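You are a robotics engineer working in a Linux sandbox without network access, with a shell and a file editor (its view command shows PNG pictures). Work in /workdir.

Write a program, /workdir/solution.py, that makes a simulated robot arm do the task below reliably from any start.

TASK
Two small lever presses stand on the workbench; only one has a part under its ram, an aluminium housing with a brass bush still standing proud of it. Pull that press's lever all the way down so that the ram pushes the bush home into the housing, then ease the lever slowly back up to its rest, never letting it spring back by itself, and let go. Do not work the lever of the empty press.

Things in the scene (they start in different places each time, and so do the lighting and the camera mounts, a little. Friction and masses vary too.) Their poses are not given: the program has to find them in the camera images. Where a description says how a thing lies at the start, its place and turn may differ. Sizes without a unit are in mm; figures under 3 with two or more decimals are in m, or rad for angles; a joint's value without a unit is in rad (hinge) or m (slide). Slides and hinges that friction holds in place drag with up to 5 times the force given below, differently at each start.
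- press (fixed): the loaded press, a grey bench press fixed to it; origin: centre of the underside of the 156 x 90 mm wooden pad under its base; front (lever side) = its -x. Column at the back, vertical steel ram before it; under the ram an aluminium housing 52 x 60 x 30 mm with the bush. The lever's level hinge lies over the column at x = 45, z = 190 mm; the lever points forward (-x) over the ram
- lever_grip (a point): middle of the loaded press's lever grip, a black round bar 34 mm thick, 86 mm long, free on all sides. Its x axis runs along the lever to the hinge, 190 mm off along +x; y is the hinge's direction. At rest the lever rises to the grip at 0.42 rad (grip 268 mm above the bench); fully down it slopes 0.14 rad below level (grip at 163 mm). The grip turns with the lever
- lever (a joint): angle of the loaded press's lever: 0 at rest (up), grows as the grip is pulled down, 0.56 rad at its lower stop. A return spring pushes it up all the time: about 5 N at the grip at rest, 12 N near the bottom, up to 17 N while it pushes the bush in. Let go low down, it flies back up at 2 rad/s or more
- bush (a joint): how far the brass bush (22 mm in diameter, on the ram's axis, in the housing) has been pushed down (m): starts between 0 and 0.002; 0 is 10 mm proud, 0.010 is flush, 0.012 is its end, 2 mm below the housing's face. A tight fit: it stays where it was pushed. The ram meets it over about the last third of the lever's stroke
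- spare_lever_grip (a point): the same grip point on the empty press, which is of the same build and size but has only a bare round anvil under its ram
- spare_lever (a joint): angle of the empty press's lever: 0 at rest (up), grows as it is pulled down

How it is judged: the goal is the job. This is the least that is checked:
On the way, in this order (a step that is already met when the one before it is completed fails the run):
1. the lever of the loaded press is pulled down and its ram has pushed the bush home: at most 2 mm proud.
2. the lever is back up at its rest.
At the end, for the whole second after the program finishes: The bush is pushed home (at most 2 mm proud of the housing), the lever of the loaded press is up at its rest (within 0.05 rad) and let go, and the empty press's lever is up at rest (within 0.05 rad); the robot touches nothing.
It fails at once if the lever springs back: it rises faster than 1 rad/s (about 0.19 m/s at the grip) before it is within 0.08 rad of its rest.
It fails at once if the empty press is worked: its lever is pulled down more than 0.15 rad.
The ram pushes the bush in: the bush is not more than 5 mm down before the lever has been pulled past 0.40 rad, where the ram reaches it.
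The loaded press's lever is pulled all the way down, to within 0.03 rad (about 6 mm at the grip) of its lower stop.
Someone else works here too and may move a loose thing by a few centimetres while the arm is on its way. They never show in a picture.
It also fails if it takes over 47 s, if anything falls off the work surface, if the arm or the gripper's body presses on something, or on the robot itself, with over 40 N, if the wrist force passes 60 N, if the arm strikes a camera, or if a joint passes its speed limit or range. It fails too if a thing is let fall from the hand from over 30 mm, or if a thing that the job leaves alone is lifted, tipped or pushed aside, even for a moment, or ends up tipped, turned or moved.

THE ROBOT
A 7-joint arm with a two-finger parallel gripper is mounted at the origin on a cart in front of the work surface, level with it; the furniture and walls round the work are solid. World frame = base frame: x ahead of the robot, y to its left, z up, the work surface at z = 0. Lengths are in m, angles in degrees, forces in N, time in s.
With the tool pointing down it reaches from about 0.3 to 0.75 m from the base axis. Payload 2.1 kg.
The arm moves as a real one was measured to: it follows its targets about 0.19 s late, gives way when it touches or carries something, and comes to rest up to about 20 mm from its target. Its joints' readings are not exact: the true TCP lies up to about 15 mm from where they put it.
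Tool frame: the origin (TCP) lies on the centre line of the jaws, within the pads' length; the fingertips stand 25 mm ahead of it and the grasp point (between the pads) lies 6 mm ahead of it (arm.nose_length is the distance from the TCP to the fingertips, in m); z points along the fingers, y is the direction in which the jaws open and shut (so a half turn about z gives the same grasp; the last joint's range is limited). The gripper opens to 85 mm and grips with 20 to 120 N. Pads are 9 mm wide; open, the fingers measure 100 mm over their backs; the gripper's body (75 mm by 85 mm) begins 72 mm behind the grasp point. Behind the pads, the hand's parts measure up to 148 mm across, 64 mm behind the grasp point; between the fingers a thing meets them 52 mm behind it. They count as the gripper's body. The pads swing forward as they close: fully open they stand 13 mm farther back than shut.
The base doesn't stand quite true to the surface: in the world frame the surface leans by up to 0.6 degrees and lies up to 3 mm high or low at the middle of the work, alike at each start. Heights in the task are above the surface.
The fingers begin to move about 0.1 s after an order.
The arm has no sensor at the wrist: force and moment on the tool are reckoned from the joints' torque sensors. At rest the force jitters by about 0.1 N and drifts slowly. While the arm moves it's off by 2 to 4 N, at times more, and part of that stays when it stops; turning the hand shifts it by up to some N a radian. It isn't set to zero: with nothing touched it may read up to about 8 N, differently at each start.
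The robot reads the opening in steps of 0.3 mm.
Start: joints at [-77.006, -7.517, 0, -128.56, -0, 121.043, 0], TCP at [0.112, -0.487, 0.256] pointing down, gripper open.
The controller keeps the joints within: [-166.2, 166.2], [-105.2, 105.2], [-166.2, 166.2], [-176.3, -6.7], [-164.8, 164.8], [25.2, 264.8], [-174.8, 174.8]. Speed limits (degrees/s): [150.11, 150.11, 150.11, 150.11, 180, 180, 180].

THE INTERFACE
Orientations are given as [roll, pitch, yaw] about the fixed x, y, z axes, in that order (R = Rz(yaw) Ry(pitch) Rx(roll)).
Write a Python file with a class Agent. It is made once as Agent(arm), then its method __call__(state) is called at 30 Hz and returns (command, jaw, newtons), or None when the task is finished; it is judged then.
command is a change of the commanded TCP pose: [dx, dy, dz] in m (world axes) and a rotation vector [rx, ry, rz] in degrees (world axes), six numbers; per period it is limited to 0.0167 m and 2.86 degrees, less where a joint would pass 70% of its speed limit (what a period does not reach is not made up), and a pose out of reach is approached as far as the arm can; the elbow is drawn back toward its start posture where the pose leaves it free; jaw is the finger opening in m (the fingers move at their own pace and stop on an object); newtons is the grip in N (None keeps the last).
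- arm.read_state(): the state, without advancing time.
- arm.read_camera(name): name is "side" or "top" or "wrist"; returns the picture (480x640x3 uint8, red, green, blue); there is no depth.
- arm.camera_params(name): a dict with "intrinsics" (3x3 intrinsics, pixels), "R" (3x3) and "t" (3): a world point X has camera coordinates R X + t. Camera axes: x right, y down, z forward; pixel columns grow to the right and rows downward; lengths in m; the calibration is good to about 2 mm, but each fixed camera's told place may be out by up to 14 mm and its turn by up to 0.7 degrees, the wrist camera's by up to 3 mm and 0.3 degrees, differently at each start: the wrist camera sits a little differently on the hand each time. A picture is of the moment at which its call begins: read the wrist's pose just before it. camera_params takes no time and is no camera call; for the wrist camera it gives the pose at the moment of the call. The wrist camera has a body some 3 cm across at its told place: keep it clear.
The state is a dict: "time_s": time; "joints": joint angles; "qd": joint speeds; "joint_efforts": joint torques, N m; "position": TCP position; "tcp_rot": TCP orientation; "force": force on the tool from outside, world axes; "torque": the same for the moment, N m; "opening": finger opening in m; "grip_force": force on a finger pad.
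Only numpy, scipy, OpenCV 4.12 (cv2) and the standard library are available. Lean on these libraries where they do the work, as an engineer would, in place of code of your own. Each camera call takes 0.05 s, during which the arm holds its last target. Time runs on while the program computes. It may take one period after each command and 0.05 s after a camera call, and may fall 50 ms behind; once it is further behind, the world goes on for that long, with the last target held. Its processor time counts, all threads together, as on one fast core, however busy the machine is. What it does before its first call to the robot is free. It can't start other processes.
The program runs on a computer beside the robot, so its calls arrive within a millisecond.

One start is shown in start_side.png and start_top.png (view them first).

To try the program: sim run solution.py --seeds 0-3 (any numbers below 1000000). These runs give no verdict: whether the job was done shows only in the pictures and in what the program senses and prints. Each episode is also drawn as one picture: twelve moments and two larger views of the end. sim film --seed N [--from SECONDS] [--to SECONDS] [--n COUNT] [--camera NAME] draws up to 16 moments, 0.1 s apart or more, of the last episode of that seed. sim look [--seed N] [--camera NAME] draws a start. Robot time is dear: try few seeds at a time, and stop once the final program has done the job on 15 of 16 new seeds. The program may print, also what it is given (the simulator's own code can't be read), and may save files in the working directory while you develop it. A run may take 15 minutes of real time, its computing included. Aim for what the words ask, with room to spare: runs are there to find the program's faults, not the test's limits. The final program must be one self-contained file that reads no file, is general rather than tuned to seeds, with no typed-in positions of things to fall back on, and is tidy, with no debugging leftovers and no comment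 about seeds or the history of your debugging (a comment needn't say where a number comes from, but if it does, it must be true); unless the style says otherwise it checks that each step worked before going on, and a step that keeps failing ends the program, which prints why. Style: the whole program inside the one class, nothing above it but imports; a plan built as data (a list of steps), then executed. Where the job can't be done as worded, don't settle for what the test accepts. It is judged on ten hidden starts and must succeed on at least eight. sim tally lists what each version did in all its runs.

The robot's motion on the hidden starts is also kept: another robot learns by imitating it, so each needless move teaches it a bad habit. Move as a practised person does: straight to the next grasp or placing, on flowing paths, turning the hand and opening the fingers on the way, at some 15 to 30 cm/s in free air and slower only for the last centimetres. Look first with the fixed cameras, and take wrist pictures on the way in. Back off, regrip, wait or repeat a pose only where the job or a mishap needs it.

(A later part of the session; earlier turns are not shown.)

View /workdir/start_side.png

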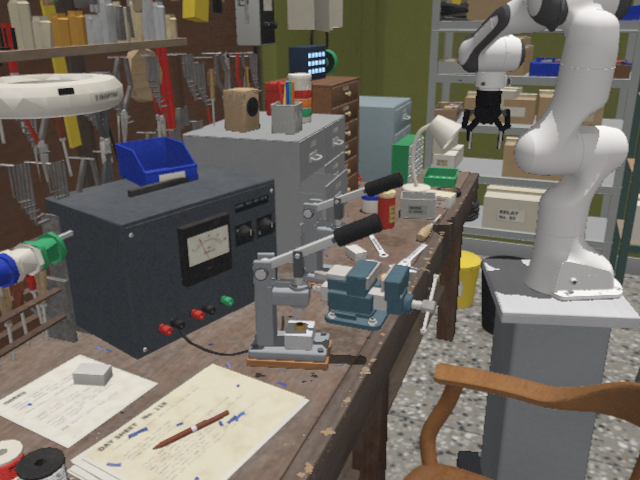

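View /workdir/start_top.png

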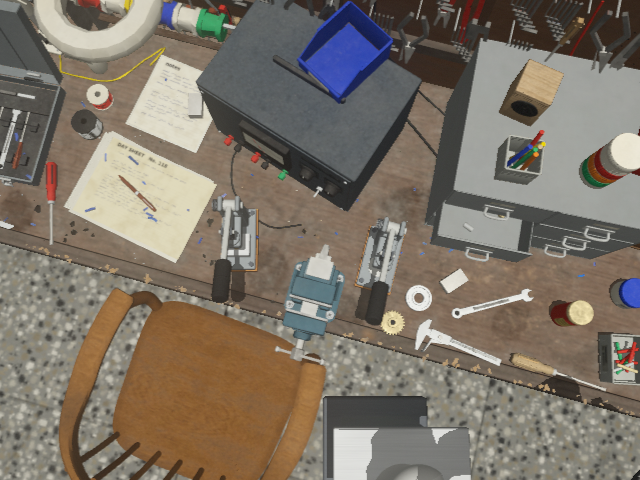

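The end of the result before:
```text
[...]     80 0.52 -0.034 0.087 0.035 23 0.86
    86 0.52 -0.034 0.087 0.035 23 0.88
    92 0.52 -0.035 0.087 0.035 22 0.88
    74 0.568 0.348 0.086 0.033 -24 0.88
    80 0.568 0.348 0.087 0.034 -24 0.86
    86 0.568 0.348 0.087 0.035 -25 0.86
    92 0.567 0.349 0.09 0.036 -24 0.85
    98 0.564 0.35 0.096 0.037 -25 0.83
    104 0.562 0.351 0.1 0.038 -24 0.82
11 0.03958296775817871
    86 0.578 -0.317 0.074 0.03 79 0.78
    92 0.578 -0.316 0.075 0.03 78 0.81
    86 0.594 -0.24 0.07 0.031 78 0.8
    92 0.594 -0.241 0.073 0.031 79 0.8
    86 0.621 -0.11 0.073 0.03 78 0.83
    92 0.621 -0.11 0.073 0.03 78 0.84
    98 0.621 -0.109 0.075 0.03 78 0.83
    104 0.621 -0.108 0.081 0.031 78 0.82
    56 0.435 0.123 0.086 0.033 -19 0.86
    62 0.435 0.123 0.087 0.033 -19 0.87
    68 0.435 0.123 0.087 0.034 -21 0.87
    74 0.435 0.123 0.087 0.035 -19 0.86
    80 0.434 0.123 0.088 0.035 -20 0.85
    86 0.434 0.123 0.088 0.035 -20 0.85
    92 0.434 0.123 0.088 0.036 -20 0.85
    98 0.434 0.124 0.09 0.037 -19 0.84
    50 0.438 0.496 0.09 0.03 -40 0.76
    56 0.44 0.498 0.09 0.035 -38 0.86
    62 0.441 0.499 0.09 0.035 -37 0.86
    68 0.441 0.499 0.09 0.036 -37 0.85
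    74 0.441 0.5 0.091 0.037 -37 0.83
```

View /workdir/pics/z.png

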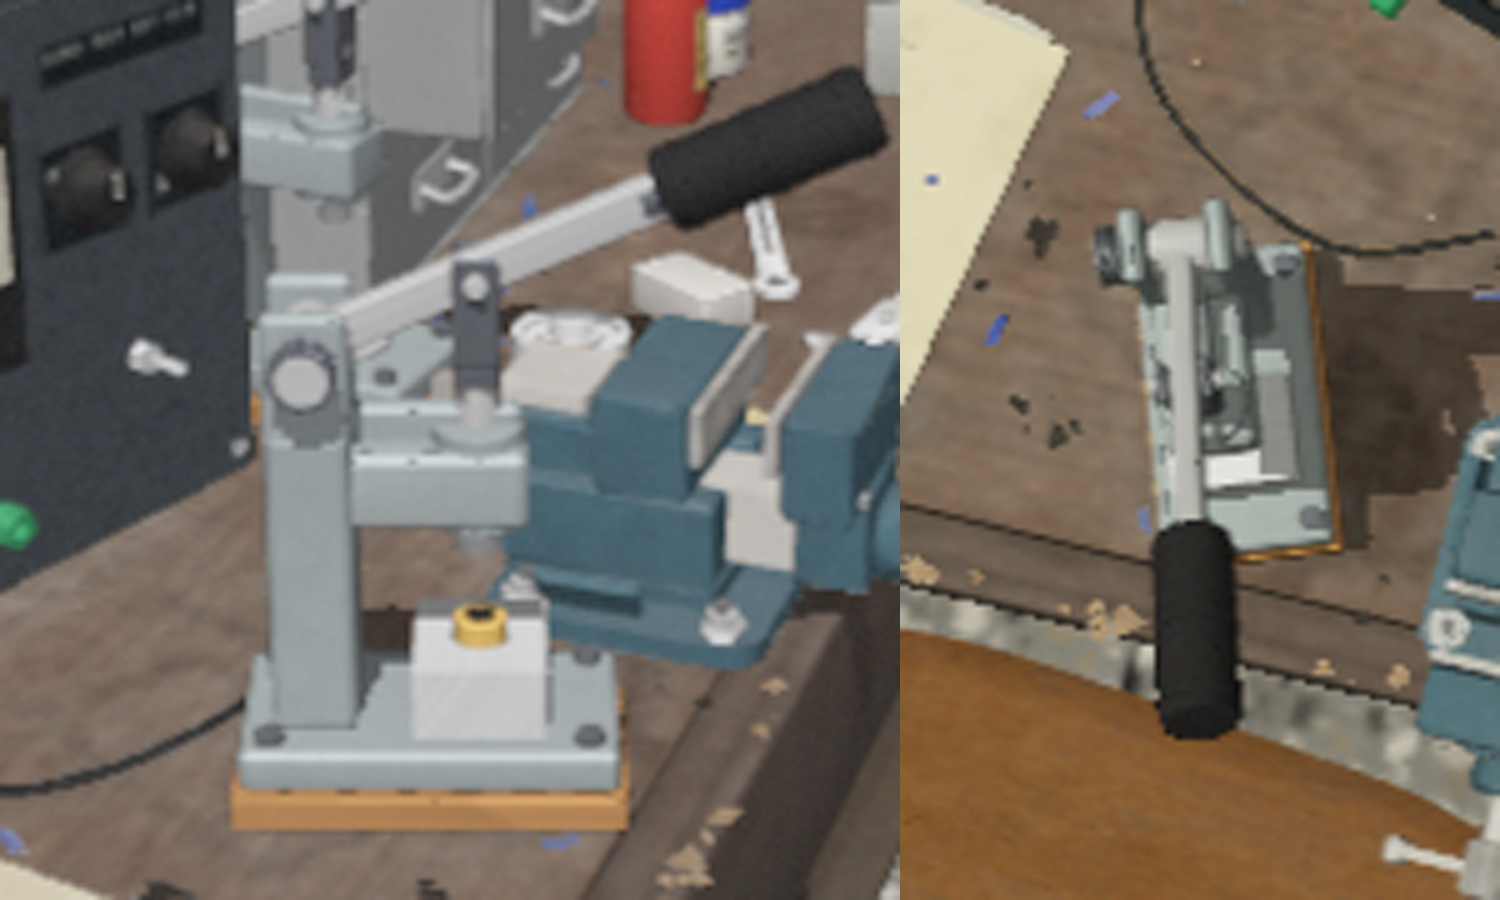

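```bash
cd /workdir; cat > per.py <<'E'
import cv2
import numpy as np
from scipy.ndimage import map_coordinates
from scipy.optimize import least_squares
from scipy.spatial.transform import Rotation


class Agent:
    HINGE = np.array([0.045, 0.0, 0.190])
    BUSH = np.array([-0.027, 0.0, 0.064])
    LEVER, REST_SLOPE, STROKE = 0.190, 0.42, 0.56
    GRIP_RADIUS, GRIP_LENGTH = 0.017, 0.086

    def grip_in_press(self, angle=0.0):
        slope = self.REST_SLOPE - angle
        return self.HINGE + self.LEVER * np.array([-np.cos(slope), 0.0, np.sin(slope)])

    def to_world(self, press, points):
        return Rotation.from_euler("z", press[3]).apply(points - self.grip_in_press()) + press[:3]

    @staticmethod
    def project(view, points):
        p = (points @ view["R"].T + view["t"]) @ view["intrinsics"].T
        return p[..., :2] / p[..., 2:]

    @staticmethod
    def brightness(image):
        return np.log(cv2.cvtColor(image, cv2.COLOR_RGB2GRAY).astype(np.float32) + 15.0)

    def grip_candidates(self, view, count=6):
        cell, size, z = 0.003, 400, self.grip_in_press()[2]
        centre = np.array([0.5, 0.15])
        light = self.brightness(view["image"])
        to_image = view["intrinsics"] @ np.c_[view["R"][:, :2], view["R"][:, 2] * z + view["t"]]
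        found = []
        for yaw in np.radians(np.arange(-84, 85, 6)):
            turn = Rotation.from_euler("z", yaw).as_matrix()[:2, :2] * cell
            to_plane = np.vstack([np.c_[turn, centre - turn @ [size / 2, size / 2]], [0, 0, 1]])
            plan = cv2.warpPerspective(light, to_image @ to_plane, (size, size),
                                       flags=cv2.INTER_LINEAR | cv2.WARP_INVERSE_MAP,
                                       borderMode=cv2.BORDER_REPLICATE)
            inside = cv2.blur(cv2.dilate(plan, np.ones((3, 3))), (23, 7))
            flank, tip = cv2.blur(plan, (25, 3)), cv2.blur(plan, (3, 9))
            around = np.stack([np.roll(flank, 8, 0), np.roll(flank, -8, 0), np.roll(tip, 17, 1),
                               np.roll(cv2.blur(plan, (21, 3)), -27, 1)])
            score = around.min(0) + around.mean(0) - 2 * inside
            for _ in range(count):
                _, best, _, at = cv2.minMaxLoc(score)
                found.append((best, np.array([*(to_plane @ [*at, 1])[:2], z, yaw])))
                cv2.circle(score, at, 25, 0, -1)
        kept = []
        for best, press in sorted(found, key=lambda f: -f[0]):
            if all(np.linalg.norm(press[:2] - k[1][:2]) > 0.08 for k in kept):
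                kept.append((best, press))
        return kept[:count]

    def grip_outline(self, view, press):
        turn = np.linspace(0, 2 * np.pi, 48, endpoint=False)
        rim = self.GRIP_RADIUS * np.c_[0 * turn, np.cos(turn), np.sin(turn)]
        half = [self.GRIP_LENGTH / 2, 0, 0]
        rims = Rotation.from_euler("y", self.REST_SLOPE).apply(np.vstack([rim - half, rim + half]))
        rims += self.grip_in_press()
        pixels = self.project(view, self.to_world(press, rims))
        hull = cv2.convexHull(pixels.astype(np.float32), returnPoints=False)[:, 0]
        hull = np.r_[hull, hull[0]]
        sides = np.diff(pixels[hull], axis=0)
        run = np.r_[0, np.cumsum(np.linalg.norm(sides, axis=1))]
        at = np.linspace(0, run[-1], 80, endpoint=False)
        points = np.stack([np.interp(at, run, c) for c in rims[hull].T], 1)
        normals = sides[np.searchsorted(run, at, "right") - 1] @ [[0, -1], [1, 0]]
        return points, normals / np.linalg.norm(normals, axis=1, keepdims=True)

    def fit_grip(self, view, prior, spread, reach):
        light = cv2.GaussianBlur(cv2.cvtColor(view["image"], cv2.COLOR_RGB2GRAY).astype(np.float32), (0, 0), 0.7)
        press = prior.copy()
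        for span in (reach, reach / 2, 3, 2):
            points, normals = self.grip_outline(view, press)
            pixels = self.project(view, self.to_world(press, points))
            steps = np.arange(-span - 1, span + 1.01, 0.25)
            probes = pixels[:, None] + steps[:, None] * normals[:, None]
            profile = map_coordinates(light, [probes[..., 1], probes[..., 0]], order=1, mode="nearest")
            rise = (profile[:, 8:] - profile[:, :-8]) / (profile[:, 8:] + profile[:, :-8] + 30) 
            seen = rise.max(1) > 0.06
            if seen.sum() < 20:
                return prior, 0.0
            edges = pixels + steps[4:-4][rise.argmax(1), None] * normals

            def misfit(pose):
                gap = self.project(view, self.to_world(pose, points[seen])) - edges[seen]
                return np.r_[(gap * normals[seen]).sum(1), (pose - prior) / spread]

            fit = least_squares(misfit, press, loss="soft_l1", f_scale=0.7, x_scale=spread, max_nfev=8)
            press = fit.x
        return press, np.sum(np.abs(fit.fun[:-4]) < 1.2) / len(points)
E
cat > t1.py <<'E'
import pickle,time,numpy as np,cv2
from per import Agent
np.set_printoptions(precision=3,suppress=True)
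A=Agent(); tiles=[]
for s in range(12):
    d=pickle.load(open(f'd/s{s}.pkl','rb'))
    top=dict(d['top_p'],image=d['top']); side=dict(d['side_p'],image=d['side'])
    t=time.time(); c=A.grip_candidates(top); print(s,round(time.time()-t,3),[round(x[0],2) for x in c])
    for b,p in sorted(c[:2],key=lambda x:-x[1][1])+c[2:3]:
        t=time.time();q,g=A.fit_grip(top,p,np.array([.02,.02,.0005,.2]),4); t=time.time()-t
        r,g2=A.fit_grip(side,q,np.array([.02,.002,.02,.005]),14)
        print('   ',round(b,2),q,g,r-q,g2,round(t,3))
        if b>=c[1][0]:
            u=A.project(side,A.to_world(r,A.BUSH)); x,y=u.round().astype(int)
            im=cv2.resize(d['side'][y-20:y+20,x-20:x+20,::-1],None,fx=6,fy=6,interpolation=cv2.INTER_NEAREST); cv2.circle(im,(123,123),2,(0,0,255),-1); tiles.append(im)
cv2.imwrite('pics/z.png',np.vstack([np.hstack(tiles[i:i+6]) for i in range(0,24,6)]))
E
python3 t1.py
```

View /workdir/pics/z.png

```text
0 0.189 [1.38, 1.31, 1.29, 1.0, 0.8, 0.78]
    1.38 [0.488 0.044 0.267 0.248] 0.9125 [-0.004 -0.001 -0.015 -0.001] 0.825 0.03
    1.31 [ 0.84  -0.242  0.267  1.462] 0.4 [0. 0. 0. 0.] 0.0 0.021
    1.29 [ 0.473  0.41   0.267 -0.347] 0.875 [-0.008 -0.019 -0.018 -0.   ] 0.9125 0.029
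1 0.171 [1.57, 1.43, 1.24, 1.08, 0.93, 0.91]
    1.57 [ 0.469 -0.02   0.267  0.806] 0.7125 [ 0.007 -0.     0.007  0.   ] 0.725 0.022
    1.43 [ 0.823 -0.218  0.267  1.463] 0.4125 [0. 0. 0. 0.] 0.0 0.022
    1.24 [0.41  0.357 0.267 0.307] 0.7625 [ 0.007 -0.029 -0.001 -0.   ] 0.9625 0.021
2 0.153 [1.72, 1.51, 1.46, 1.38, 1.12, 0.93]
    1.51 [0.437 0.361 0.267 0.098] 0.95 [ 0.002 -0.002 -0.01   0.001] 0.9625 0.021
    1.72 [ 0.553  0.058  0.267 -0.338] 0.8875 [ 0.003 -0.002 -0.014 -0.001] 0.8625 0.02
    1.46 [ 0.959 -0.516  0.267  1.251] 0.45 [ 0.009 -0.     0.062  0.   ] 0.1875 0.019
3 0.158 [1.39, 1.36, 1.12, 0.99, 0.98, 0.9]
    1.39 [ 0.439 -0.007  0.267  0.437] 0.975 [-0.003 -0.002  0.014  0.   ] 0.8875 0.021
    1.36 [ 0.839 -0.249  0.267  1.405] 0.3875 [0. 0. 0. 0.] 0.0 0.026
    1.12 [ 0.952 -0.529  0.267  1.073] 0.3 [0. 0. 0. 0.] 0.0 0.024
4 0.162 [1.65, 1.46, 1.3, 1.17, 1.01, 0.95]
    1.65 [ 0.473  0.392  0.267 -0.376] 0.7375 [ 0.014 -0.022 -0.013 -0.001] 0.95 0.021
    1.46 [ 0.816 -0.232  0.267  1.432] 0.35 [0. 0. 0. 0.] 0.0 0.027
    1.3 [0.437 0.032 0.267 0.035] 0.7375 [ 0.018 -0.001 -0.007  0.001] 0.875 0.024
5 0.169 [1.85, 1.68, 1.63, 1.52, 1.18, 1.13]
    1.68 [ 0.448  0.079  0.267 -0.517] 0.8375 [ 0.003 -0.006 -0.003 -0.002] 0.8 0.021
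    1.85 [ 0.773 -0.527  0.267  0.966] 0.2625 [-0.042 -0.     0.018  0.   ] 0.1375 0.025
    1.63 [ 0.493  0.376  0.267 -0.231] 0.7625 [ 0.002 -0.026 -0.009 -0.   ] 0.8875 0.022
6 0.172 [1.21, 1.17, 1.12, 1.08, 1.08, 0.96]
    1.17 [ 0.841 -0.24   0.267  1.45 ] 0.375 [0. 0. 0. 0.] 0.0 0.02
    1.21 [ 0.956 -0.518  0.267  1.342] 0.3375 [0. 0. 0. 0.] 0.0 0.025
    1.12 [ 1.038 -0.209  0.267 -0.322] 0.4375 [-0.023  0.    -0.035  0.   ] 0.325 0.019
7 0.154 [2.14, 1.48, 1.46, 1.46, 1.33, 1.33]
    1.48 [ 0.955 -0.516  0.267  1.301] 0.45 [-0.05  -0.     0.036 -0.   ] 0.1875 0.018
    2.14 [ 0.792 -0.531  0.267  1.14 ] 0.3 [0. 0. 0. 0.] 0.0 0.022
    1.46 [ 0.841 -0.238  0.267  1.435] 0.475 [0. 0. 0. 0.] 0.0 0.02
8 0.164 [1.88, 1.56, 1.45, 1.45, 1.3, 1.18]
    1.56 [ 0.536  0.07   0.267 -0.404] 0.8 [-0.011 -0.     0.016  0.   ] 0.85 0.022
    1.88 [ 0.792 -0.544  0.267  1.36 ] 0.7 [0. 0. 0. 0.] 0.0 0.027
    1.45 [0.463 0.395 0.267 0.435] 0.8875 [-0.009 -0.001  0.017  0.001] 0.8125 0.021
9 0.161 [1.59, 1.43, 1.13, 0.99, 0.95, 0.94]
    1.59 [0.492 0.045 0.267 0.271] 0.7625 [-0.003 -0.001 -0.023  0.   ] 0.8375 0.021
    1.43 [ 0.851 -0.234  0.267  1.426] 0.4375 [0. 0. 0. 0.] 0.0 0.021
    1.13 [0.552 0.286 0.267 0.451] 0.825 [-0.006 -0.002 -0.021 -0.   ] 0.8375 0.021
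10 0.159 [1.47, 1.34, 1.11, 1.06, 0.92, 0.91]
    1.47 [ 0.519 -0.035  0.267  0.294] 0.875 [ 0.008 -0.001 -0.01  -0.   ] 0.9625 0.021
    1.34 [ 0.83  -0.231  0.267  1.394] 0.35 [0. 0. 0. 0.] 0.0 0.02
    1.11 [ 0.754 -0.502  0.267  0.071] 0.3 [-0.009 -0.    -0.003  0.   ] 0.2375 0.021
11 0.147 [1.44, 1.42, 1.33, 1.14, 1.03, 0.96]
    1.44 [ 0.439  0.5    0.267 -0.54 ] 0.825 [ 0.015 -0.     0.017  0.   ] 0.475 0.019
    1.42 [ 0.822 -0.237  0.267  1.481] 0.425 [0. 0. 0. 0.] 0.0 0.021
    1.33 [ 0.435  0.123  0.267 -0.371] 0.75 [0.009 0.    0.018 0.   ] 0.4125 0.02
```

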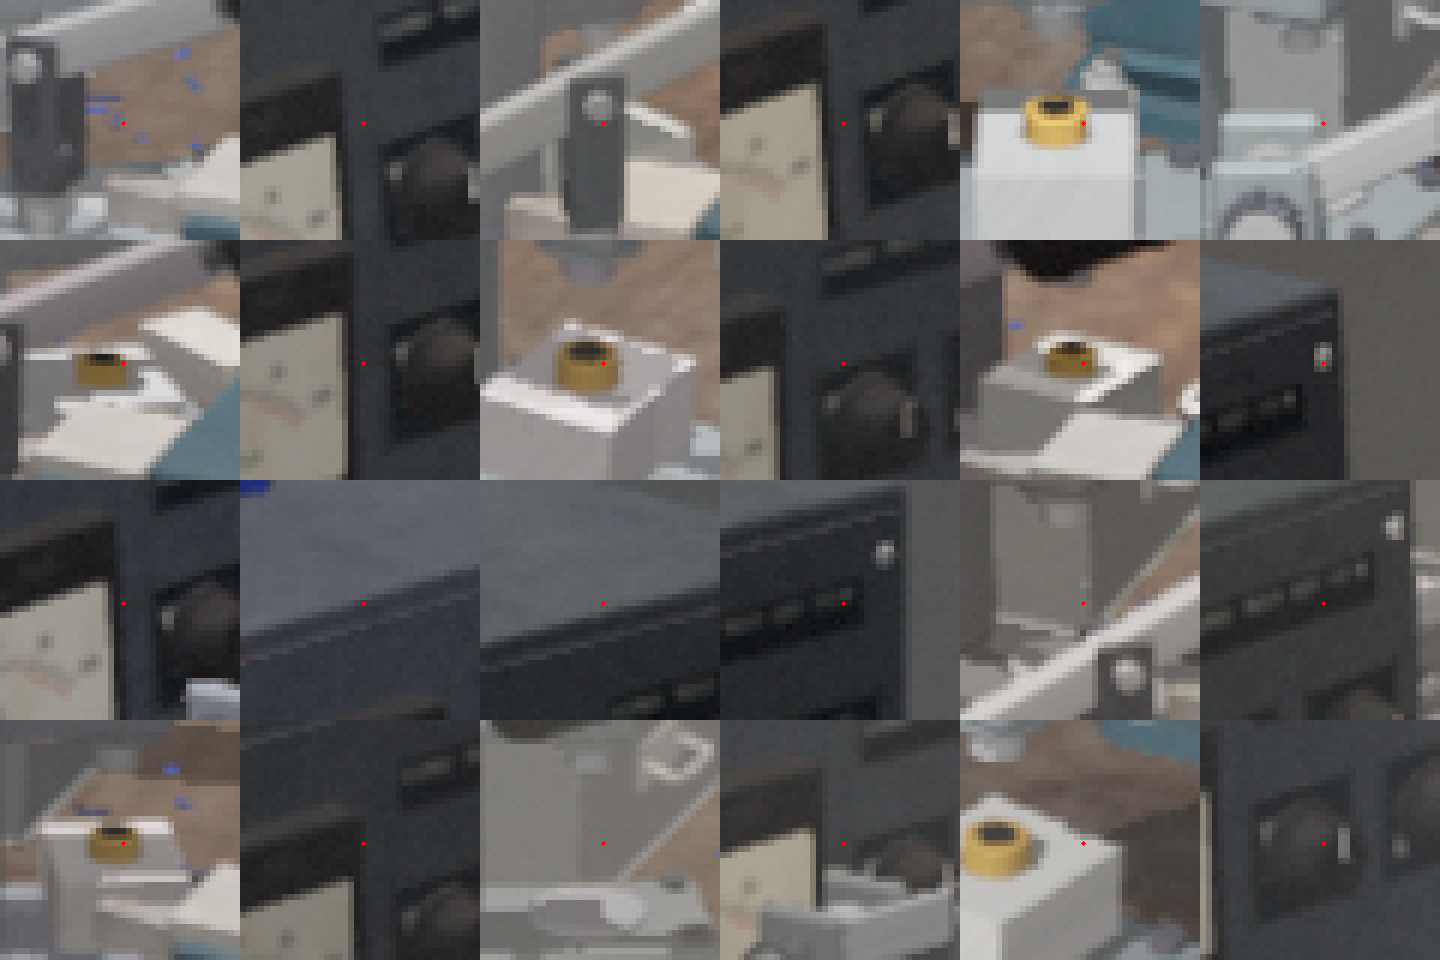

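```bash
cd /workdir; cat > solution.py <<'E'
import cv2
import numpy as np
from scipy.interpolate import BSpline
from scipy.ndimage import map_coordinates
from scipy.optimize import least_squares
from scipy.spatial.transform import Rotation


class Agent:
    """Works the lever of the loaded press: down to its stop, then gently back to rest.

    A press's pose is [x, y, z, yaw]: the middle of its grip at rest, and its heading.
    """

    # The press, in its own frame (m, rad).
    HINGE = np.array([0.045, 0.0, 0.190])
    BUSH = np.array([-0.020, 0.0, 0.064])
    LEVER, REST_SLOPE, STROKE = 0.190, 0.42, 0.56
    GRIP_RADIUS, GRIP_LENGTH = 0.017, 0.086

    # The robot (s, m, rad, N).
    PERIOD, LAG = 1 / 30, 0.19
    MAX_STEP, MAX_TURN = 0.016, 0.048
    JAW_OPEN, GRASP_DEPTH, SQUEEZE = 0.085, 0.004, 80.0
    CRUISE, ACCELERATION = 0.28, 0.6
    PULL_RATE, EASE_RATE = 0.45, 0.35
    STOP_FORCE, MAX_FORCE = 27.0, 45.0

    class Failure(Exception):
        """A step did not do its job."""

    def __init__(self, arm):
        self.arm = arm
        self.jaw = self.JAW_OPEN
        self.plan = [
            ("find the presses", self.find_presses),
            ("choose the loaded press", self.choose_press),
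            ("reach for the grip", self.reach_grip),
            ("take hold of the grip", self.take_hold),
            ("pull the lever to its stop", self.pull_down),
            ("ease the lever back up", self.ease_up),
            ("let go and withdraw", self.let_go),
        ]
        self.run = None

    def __call__(self, state):
        if self.run is None:
            self.state = state
            self.target = (self.position(), self.orientation())
            self.run = self.execute()
        self.dt = np.clip(state["time_s"] - self.state["time_s"], self.PERIOD, 3 * self.PERIOD)
        self.state = state
        return next(self.run, None)

    def execute(self):
        for name, step in self.plan:
            self.step = name
            try:
                yield from step() or ()
            except self.Failure as why:
                print(f"Stopped, could not {name}: {why}")
                return

    # ------------------------------------------------------------------ steps

    def find_presses(self):
        top = self.look("top")
        fits = [self.fit_grip(top, guess, [0.02, 0.02, 0.0005, 0.2], 2) for guess in self.grip_candidates(top)]
        fits.sort(key=lambda fit: -fit[1])
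        self.presses = [press for press, match in fits[:2] if match > 0.55]
        if len(self.presses) < 2:
            raise self.Failure("the top camera does not show two lever grips")

    def choose_press(self):
        """The press nearer the side camera is in plain view there; it shows the bush or it is the empty one."""
        side = self.look("side")
        eye = -side["R"].T @ side["t"]
        near, far = sorted(self.presses, key=lambda press: np.linalg.norm(press[:3] - eye))
        seen, match = self.fit_grip(side, near, [0.02, 0.002, 0.02, 0.005], 24)
        if match < 0.4:
            raise self.Failure("the side camera does not show the nearer press")
        self.press = near if self.brass_share(side, seen) > 0.2 else far
        reach = np.hypot(*self.press[:2])
        self.lean = np.interp(reach, [0.48, 0.68], [self.REST_SLOPE, 0.0])

    def reach_grip(self):
        """One sweep over the bench and down onto the grip, corrected from wrist pictures on the way."""
        start, start_turn = self.target
        planned = self.press.copy()
        goal, goal_turn = self.hand_pose(planned, 0.0)
        path, run = self.sweep(start, goal, self.approach_axis(planned))
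        looks, sightings = [0.30, 0.21, 0.14, 0.09], 0
        aim, bias, trail = planned.copy(), np.zeros(6), []
        done = speed = waited = 0.0
        while True:
            left = run[-1] - done
            if looks and left < looks[0]:
                looks.pop(0)
                sightings += self.sight_grip(first=not sightings)
                if not looks and not sightings:
                    raise self.Failure("the wrist camera does not show the grip")
            aim += (self.press - aim) * min(1.0, 5.0 * self.dt)
            speed = min(self.CRUISE, speed + self.ACCELERATION * self.dt, 0.02 + np.sqrt(0.3 * left))
            done = min(run[-1], done + speed * self.dt)
            goal_now, goal_turn = self.hand_pose(aim, 0.0)
            point = np.array([np.interp(done, run, c) for c in path.T]) + goal_now - goal
            share = self.smoothstep(done / (run[-1] - 0.10))
            turn = Rotation.from_rotvec(share * (goal_turn * start_turn.inv()).as_rotvec()) * start_turn

            # The arm settles off its target: learn the offset from where it was due by now.
            trail.append((self.state["time_s"], point, turn))
            while len(trail) > 1 and trail[1][0] <= self.state["time_s"] - self.LAG:
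                trail.pop(0)
            error = np.r_[trail[0][1] - self.position(), (trail[0][2] * self.orientation().inv()).as_rotvec()]
            if left < 0.30:
                bias = np.clip(bias + 2.0 * self.dt * error, -self.BIAS_LIMIT, self.BIAS_LIMIT)
            self.ref = (point, turn)
            yield self.move(point + bias[:3], Rotation.from_rotvec(bias[3:]) * turn)

            miss = np.linalg.norm(goal_now - self.position())
            if left < 0.003 and miss < 0.005:
                return
            waited += self.dt * (left == 0)
            if waited > 2.0:
                if miss < 0.010:
                    return
                raise self.Failure(f"the hand stays {miss * 1000:.0f} mm from the grip")

    BIAS_LIMIT = np.array([0.03, 0.03, 0.03, 0.1, 0.1, 0.1])

    def take_hold(self):
        self.force_zero = self.state["force"].copy()
        self.jaw = 0.0
        deadline = self.state["time_s"] + 2.0
        while self.state["grip_force"] < 0.6 * self.SQUEEZE and self.state["time_s"] < deadline:
            yield self.move(*self.target)
        if not self.holding():
            raise self.Failure(f"the fingers closed to {self.state['opening'] * 1000:.0f} mm")
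        # From here the arc is reckoned from the hand itself, which now holds the grip.
        self.press[:3] += self.position() - self.hand_pose(self.press, 0.0)[0]
        point, turn = self.hand_pose(self.press, 0.0)
        self.offset = (self.target[0] - point, self.target[1] * turn.inv())
        self.drive = 0.0

    def pull_down(self):
        rate, history = 0.0, []
        while True:
            angle, force = self.lever_angle(), self.lever_force()
            history.append(angle)
            stalled = len(history) > 9 and angle - history[-9] < 0.005
            if stalled and force > self.STOP_FORCE and angle > self.STROKE - 0.04 or force > self.MAX_FORCE:
                break
            wanted = np.interp(force, [self.STOP_FORCE - 7, self.STOP_FORCE + 3], [self.PULL_RATE, 0.1])
            rate = min(wanted, rate + 1.5 * self.dt)
            yield self.drive_lever(rate)
            if self.drive > 1.2:
                break
        print('bottom', angle, force, self.drive)

    def ease_up(self):
        rate = 0.0
        while self.drive > 0:
            rate = min(self.EASE_RATE, rate + 1.0 * self.dt, 0.08 + 3 * self.drive)
            yield self.drive_lever(-rate)
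        for _ in range(10):
            yield self.move(*self.target)
        print('top', self.lever_angle(), self.lever_force())

    def let_go(self):
        self.jaw = self.JAW_OPEN
        deadline = self.state["time_s"] + 2.0
        while self.state["opening"] < 0.055:
            if self.state["time_s"] > deadline:
                raise self.Failure("the fingers do not open")
            yield self.move(*self.target)
        start, turn = self.target
        away = 0.09 * self.approach_axis(self.press)
        for share in np.linspace(0, 1.25, 28):
            yield self.move(start + self.smoothstep(share) * away, turn)

    # ----------------------------------------------------------------- motion

    def position(self):
        return np.array(self.state["position"], float)

    def orientation(self):
        return Rotation.from_euler("xyz", self.state["tcp_rot"], degrees=True)

    def holding(self):
        return abs(self.state["opening"] - 2 * self.GRIP_RADIUS) < 0.008

    def move(self, point, turn):
        """The command that takes the target toward a pose, within one period's limits."""
        shift = point - self.target[0]
        spin = (turn * self.target[1].inv()).as_rotvec()
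        shift *= self.MAX_STEP / max(np.linalg.norm(shift), self.MAX_STEP)
        spin *= self.MAX_TURN / max(np.linalg.norm(spin), self.MAX_TURN)
        self.target = (self.target[0] + shift, Rotation.from_rotvec(spin) * self.target[1])
        return np.r_[shift, np.degrees(spin)], self.jaw, self.SQUEEZE

    @staticmethod
    def smoothstep(share):
        share = np.clip(share, 0.0, 1.0)
        return share * share * (3 - 2 * share)

    @staticmethod
    def sweep(start, goal, axis):
        """A spline round the base, over the levers and in along the axis: its points and their arc lengths."""
        points = np.array([start, goal + 0.15 * axis, goal + 0.07 * axis, goal])
        polar = np.c_[np.hypot(points[:, 0], points[:, 1]), np.arctan2(points[:, 1], points[:, 0]), points[:, 2]]
        over = polar[0] + np.outer([0.2, 0.65], polar[1] - polar[0])
        over[:, 2] = polar[1, 2] + np.array([-0.03, 0.01])
        spline = BSpline([0, 0, 0, 0, 1, 2, 3, 3, 3, 3], np.vstack([polar[0], over, polar[1:]]), 3)
        radius, bearing, height = spline(np.linspace(0, 3, 300)).T
        path = np.c_[radius * np.cos(bearing), radius * np.sin(bearing), height]
        return path, np.r_[0, np.cumsum(np.linalg.norm(np.diff(path, axis=0), axis=1))]

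    def drive_lever(self, rate):
        """Advance the target along the arc. The arm yields, so its lead on the lever is put along the tangent."""
        if not self.holding():
            raise self.Failure("the grip slipped from the fingers")
        self.drive += rate * self.dt
        due = np.clip(self.lever_angle() + rate * self.LAG, 0.0, self.STROKE)
        self.due = getattr(self, "due", 0.0)
        self.due += (due - self.due) * 0.5
        point, turn = self.hand_pose(self.press, self.due)
        point = point + self.tangent(self.due) * self.LEVER * (self.drive - self.due)
        self.ref = (point, turn)
        return self.move(point + self.offset[0], self.offset[1] * turn)

    # --------------------------------------------------------------- geometry

    def grip_in_press(self, angle=0.0):
        slope = self.REST_SLOPE - angle
        return self.HINGE + self.LEVER * np.array([-np.cos(slope), 0.0, np.sin(slope)])

    def to_world(self, press, points):
        return Rotation.from_euler("z", press[3]).apply(points - self.grip_in_press()) + press[:3]

    def hand_pose(self, press, angle):
        """The TCP's pose when it holds the grip from above and has turned with the lever by this angle."""
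        turn = Rotation.from_euler("xyz", [np.pi, self.lean - angle, press[3]])
        return self.to_world(press, self.grip_in_press(angle)) - turn.apply([0, 0, self.GRASP_DEPTH]), turn

    def approach_axis(self, press):
        """From the grip upward, in the lever's plane."""
        return Rotation.from_euler("yz", [self.lean - 0.3, press[3]]).apply([0, 0, 1])

    def tangent(self, angle):
        return Rotation.from_euler("yz", [self.REST_SLOPE - angle, self.press[3]]).apply([0, 0, -1])

    def lever_angle(self):
        held = self.position() + self.orientation().apply([0, 0, self.GRASP_DEPTH])
        x, _, z = Rotation.from_euler("z", -self.press[3]).apply(held - self.to_world(self.press, self.HINGE))
        return self.REST_SLOPE - np.arctan2(z, -x)

    def lever_force(self):
        return -(self.state["force"] - self.force_zero) @ self.tangent(self.lever_angle())

    # ----------------------------------------------------------------- vision

    def look(self, camera):
        return dict(self.arm.camera_params(camera), image=self.arm.read_camera(camera))

    @staticmethod
    def project(view, points):
        p = (points @ view["R"].T + view["t"]) @ view["intrinsics"].T
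        return p[..., :2] / p[..., 2:]

    def sight_grip(self, first):
        """Correct the press's pose from a wrist picture; says whether the grip was seen."""
        wrist = self.look("wrist")
        press, match = self.fit_grip(wrist, self.press, [0.02, 0.02, 0.01, 0.1], 50 if first else 16)
        if match > 0.6:
            self.press = press
        return match > 0.6

    def grip_candidates(self, view, count=5):
        """Poses within reach at which a dark bar of the grip's size lies at the end of a brighter lever."""
        cell, size, height = 0.003, 400, self.grip_in_press()[2]
        centre = np.array([0.45, 0.1])
        light = np.log(cv2.cvtColor(view["image"], cv2.COLOR_RGB2GRAY).astype(np.float32) + 15)
        to_image = view["intrinsics"] @ np.c_[view["R"][:, :2], view["R"][:, 2] * height + view["t"]]
        found = []
        for yaw in np.radians(np.arange(-84, 85, 7)):
            axes = Rotation.from_euler("z", yaw).as_matrix()[:2, :2] * cell
            to_plane = np.vstack([np.c_[axes, centre - axes @ [size / 2, size / 2]], [0, 0, 1]])
            plan = cv2.warpPerspective(light, to_image @ to_plane, (size, size), borderMode=cv2.BORDER_REPLICATE,
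                                       flags=cv2.INTER_LINEAR | cv2.WARP_INVERSE_MAP)
            inside = cv2.blur(cv2.dilate(plan, np.ones((3, 3))), (23, 7))
            flank, tip = cv2.blur(plan, (25, 3)), cv2.blur(plan, (3, 9))
            around = np.stack([np.roll(flank, 8, 0), np.roll(flank, -8, 0), np.roll(tip, 17, 1), np.roll(flank, -29, 1)])
            base = np.linalg.solve(to_plane, [0, 0, 1])[:2].astype(int).tolist()
            reachable = cv2.circle(np.zeros((size, size), np.uint8), base, int(0.53 / cell), 1, int(0.48 / cell))
            score = around.min(0) + around.mean(0) - 2 * inside
            for _ in range(3):
                _, best, _, at = cv2.minMaxLoc(score, reachable)
                found.append((best, np.array([*(to_plane @ [*at, 1])[:2], height, yaw])))
                cv2.circle(reachable, at, 25, 0, -1)
        kept = []
        for _, press in sorted(found, key=lambda item: -item[0]):
            if all(np.linalg.norm(press[:2] - other[:2]) > 0.08 for other in kept):
                kept.append(press)
        return kept[:count]

    def grip_outline(self, view, press):
        """Points (in the press's frame) spread round the grip's silhouette, their pixels and outward normals."""
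        turn = np.linspace(0, 2 * np.pi, 48, endpoint=False)
        rim = self.GRIP_RADIUS * np.c_[0 * turn, np.cos(turn), np.sin(turn)]
        half = [self.GRIP_LENGTH / 2, 0, 0]
        rims = Rotation.from_euler("y", self.REST_SLOPE).apply(np.vstack([rim - half, rim + half]))
        rims += self.grip_in_press()
        pixels = self.project(view, self.to_world(press, rims))
        hull = cv2.convexHull(pixels.astype(np.float32), returnPoints=False)[:, 0]
        hull = np.r_[hull, hull[0]]
        sides = np.diff(pixels[hull], axis=0)
        run = np.r_[0, np.cumsum(np.linalg.norm(sides, axis=1))]
        at = np.linspace(0, run[-1], 80, endpoint=False)
        points = np.stack([np.interp(at, run, c) for c in rims[hull].T], 1)
        normals = sides[np.searchsorted(run, at, "right") - 1] @ [[0, -1], [1, 0]]
        normals /= np.linalg.norm(normals, axis=1, keepdims=True)
        return points, self.project(view, self.to_world(press, points)), normals

    def best_shift(self, grey, pixels, normals, search):
        """The shift in pixels, up to search each way, that puts an outline round something dark."""
        light = np.log(grey + 15)
        margin = max(2.0, 0.04 * np.ptp(pixels, axis=0).max())
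        size = (2 * search + 1,) * 2
        score = 0.0
        for pixel, normal in zip(pixels, normals):
            outer = cv2.getRectSubPix(light, size, tuple(pixel + margin * normal))
            inner = cv2.getRectSubPix(light, size, tuple(pixel - margin * normal))
            score = score + np.clip(outer - inner, -0.5, 0.5) - 0.5 * inner
        return np.array(cv2.minMaxLoc(score)[3]) - search

    def fit_grip(self, view, prior, spread, search):
        """Fit the grip's silhouette to a picture: the press's pose and the share of the outline that matches."""
        grey = cv2.GaussianBlur(cv2.cvtColor(view["image"], cv2.COLOR_RGB2GRAY).astype(np.float32), (0, 0), 0.7)
        press = prior
        for stage, span in enumerate([0.08, 0.04, 0.02]):
            points, pixels, normals = self.grip_outline(view, press)
            size = np.ptp(pixels, axis=0).max()
            if stage == 0:
                pixels = pixels + self.best_shift(grey, pixels, normals, search)
            steps = np.arange(-1 - max(2, span * size), 1.01 + max(2, span * size), 0.25)
            probes = pixels[:, None] + steps[:, None] * normals[:, None]
            profile = map_coordinates(grey, [probes[..., 1], probes[..., 0]], order=1, cval=np.nan)
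            rise = np.nan_to_num(profile[:, 8:] - profile[:, :-8])
            rise *= profile[:, :-8] < np.nanmedian(profile[:, 0]) + 45
            seen = rise.max(1) > 6
            if seen.sum() < 25:
                return prior, 0.0
            edges = pixels + steps[4:-4][rise.argmax(1), None] * normals

            def misfit(pose):
                gaps = self.project(view, self.to_world(pose, points[seen])) - edges[seen]
                return np.r_[(gaps * normals[seen]).sum(1), (pose - prior) / spread]

            fit = least_squares(misfit, press, loss="soft_l1", f_scale=0.7, x_scale=spread, max_nfev=12)
            press = fit.x
        return press, np.sum(np.abs(fit.fun[:-4]) < max(1.0, 0.015 * size)) / len(points)

    def brass_share(self, view, press):
        """How much of a bush-sized patch under the press's ram has the colour of brass."""
        at = self.project(view, self.to_world(press, self.BUSH))
        patch = cv2.getRectSubPix(view["image"], (31, 23), tuple(at))
        brass = cv2.inRange(cv2.cvtColor(patch, cv2.COLOR_RGB2HSV), (17, 100, 45), (28, 255, 255))
        return cv2.blur(brass, (9, 7), borderType=cv2.BORDER_CONSTANT).max() / 255
E
cat > t1.py <<'E'
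import pickle,time,numpy as np,cv2,glob,sys
from solution import Agent
np.set_printoptions(precision=3,suppress=True,linewidth=200)
A=Agent(None); tiles=[]
for f in sys.argv[1:]:
    d=pickle.load(open(f,'rb'))
    top=dict(d['top_p'],image=d['top']); side=dict(d['side_p'],image=d['side'])
    t=time.time(); c=A.grip_candidates(top); F=[A.fit_grip(top,p,[.02,.02,.0005,.2],2) for p in c]
    F2=sorted(F,key=lambda x:-x[1])[:2]
    print(f,round(time.time()-t,2),[round(float(x[1]),2) for x in F],end=' ')
    for i,(q,g) in enumerate(sorted(F2,key=lambda x:-x[0][1])):
        r,g2=A.fit_grip(side,q,[.02,.002,.02,.005],24)
        print('|',q[[0,1,3]],(r-q)[:3],round(g2,2),'B',round(A.brass_share(side,r),2),end=' ')
        if i==0:
            u=A.project(side,A.to_world(r,A.BUSH)); x,y=u.round().astype(int)
            im=cv2.resize(d['side'][y-20:y+20,x-20:x+20,::-1],None,fx=6,fy=6,interpolation=cv2.INTER_NEAREST); cv2.circle(im,(123,123),2,(0,0,255),-1); tiles.append(im)
    print()
while len(tiles)%6: tiles.append(tiles[0]*0)
cv2.imwrite('pics/z.png',np.vstack([np.hstack(tiles[i:i+6]) for i in range(0,len(tiles),6)]))
E
python3 t1.py d/s?.pkl d/s1?.pkl
```

View /workdir/pics/z.png

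```text
d/s0.pkl 0.32 [0.91, 0.9, 0.3, 0.34, 0.25] | [ 0.473  0.41  -0.348] [-0.009 -0.003 -0.012] 0.84 B 0.82 | [0.488 0.044 0.249] [-0.004 -0.    -0.015] 0.82 B 0.0 
d/s1.pkl 0.23 [0.85, 0.0, 0.82, 0.21, 0.38] | [0.41  0.357 0.302] [ 0.007 -0.007  0.007] 0.85 B 0.0 | [ 0.469 -0.02   0.808] [ 0.007 -0.     0.006] 0.74 B 0.0 
d/s2.pkl 0.22 [0.97, 0.97, 0.44, 0.0, 0.0] | [0.437 0.361 0.087] [ 0.001 -0.    -0.01 ] 0.99 B 0.86 | [ 0.553  0.059 -0.342] [ 0.004 -0.001 -0.014] 0.88 B 0.0 
d/s3.pkl 0.2 [0.96, 0.0, 0.96, 0.0, 0.0] | [0.429 0.359 0.149] [-0.001  0.     0.01 ] 0.95 B 0.0 | [ 0.438 -0.007  0.436] [-0.003 -0.001  0.013] 0.9 B 0.54 
d/s4.pkl 0.23 [0.78, 0.82, 0.0, 0.47, 0.3] | [ 0.473  0.392 -0.375] [ 0.012 -0.002 -0.006] 0.79 B 0.79 | [0.436 0.032 0.032] [ 0.019 -0.001 -0.008] 0.85 B 0.0 
d/s5.pkl 0.2 [0.85, 0.89, 0.0, 0.35, 0.0] | [ 0.493  0.376 -0.233] [ 0.001 -0.002 -0.001] 0.81 B 0.0 | [ 0.447  0.08  -0.519] [ 0.004 -0.002 -0.002] 0.88 B 0.51 
d/s6.pkl 0.2 [0.91, 0.96, 0.0, 0.0, 0.33] | [ 0.516  0.355 -0.339] [-0.001 -0.001  0.001] 0.91 B 0.76 | [ 0.478  0.042 -0.171] [-0.005 -0.001  0.002] 0.89 B 0.0 
d/s7.pkl 0.19 [0.91, 0.89, 0.0, 0.0, 0.0] | [0.546 0.371 0.128] [ 0.005 -0.001  0.   ] 0.81 B 0.0 | [ 0.458  0.105 -0.261] [ 0.005 -0.001  0.   ] 0.84 B 0.51 
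d/s8.pkl 0.19 [0.88, 0.9, 0.0, 0.0, 0.0] | [0.462 0.395 0.436] [-0.008 -0.001  0.017] 0.78 B 0.81 | [ 0.536  0.069 -0.401] [-0.01  -0.     0.016] 0.81 B 0.0 
d/s9.pkl 0.21 [0.9, 0.89, 0.29, 0.0, 0.0] | [0.552 0.286 0.452] [-0.006 -0.001 -0.02 ] 0.84 B 0.0 | [0.492 0.045 0.267] [-0.002 -0.    -0.023] 0.81 B 0.46 
d/s10.pkl 0.2 [0.88, 0.0, 0.85, 0.0, 0.0] | [ 0.569  0.348 -0.37 ] [ 0.005 -0.001 -0.008] 0.94 B 0.62 | [ 0.52  -0.035  0.302] [ 0.008 -0.    -0.01 ] 0.96 B 0.0 
d/s11.pkl 0.2 [0.8, 0.91, 0.0, 0.31, 0.0] | [ 0.439  0.5   -0.54 ] [ 0.036 -0.007  0.008] 0.86 B 0.81 | [ 0.435  0.123 -0.364] [ 0.037 -0.001  0.008] 0.8 B 0.0 
/workdir/solution.py:349: RuntimeWarning: All-NaN slice encountered
  rise *= profile[:, :-8] < np.nanmedian(profile[:, 0]) + 45
```

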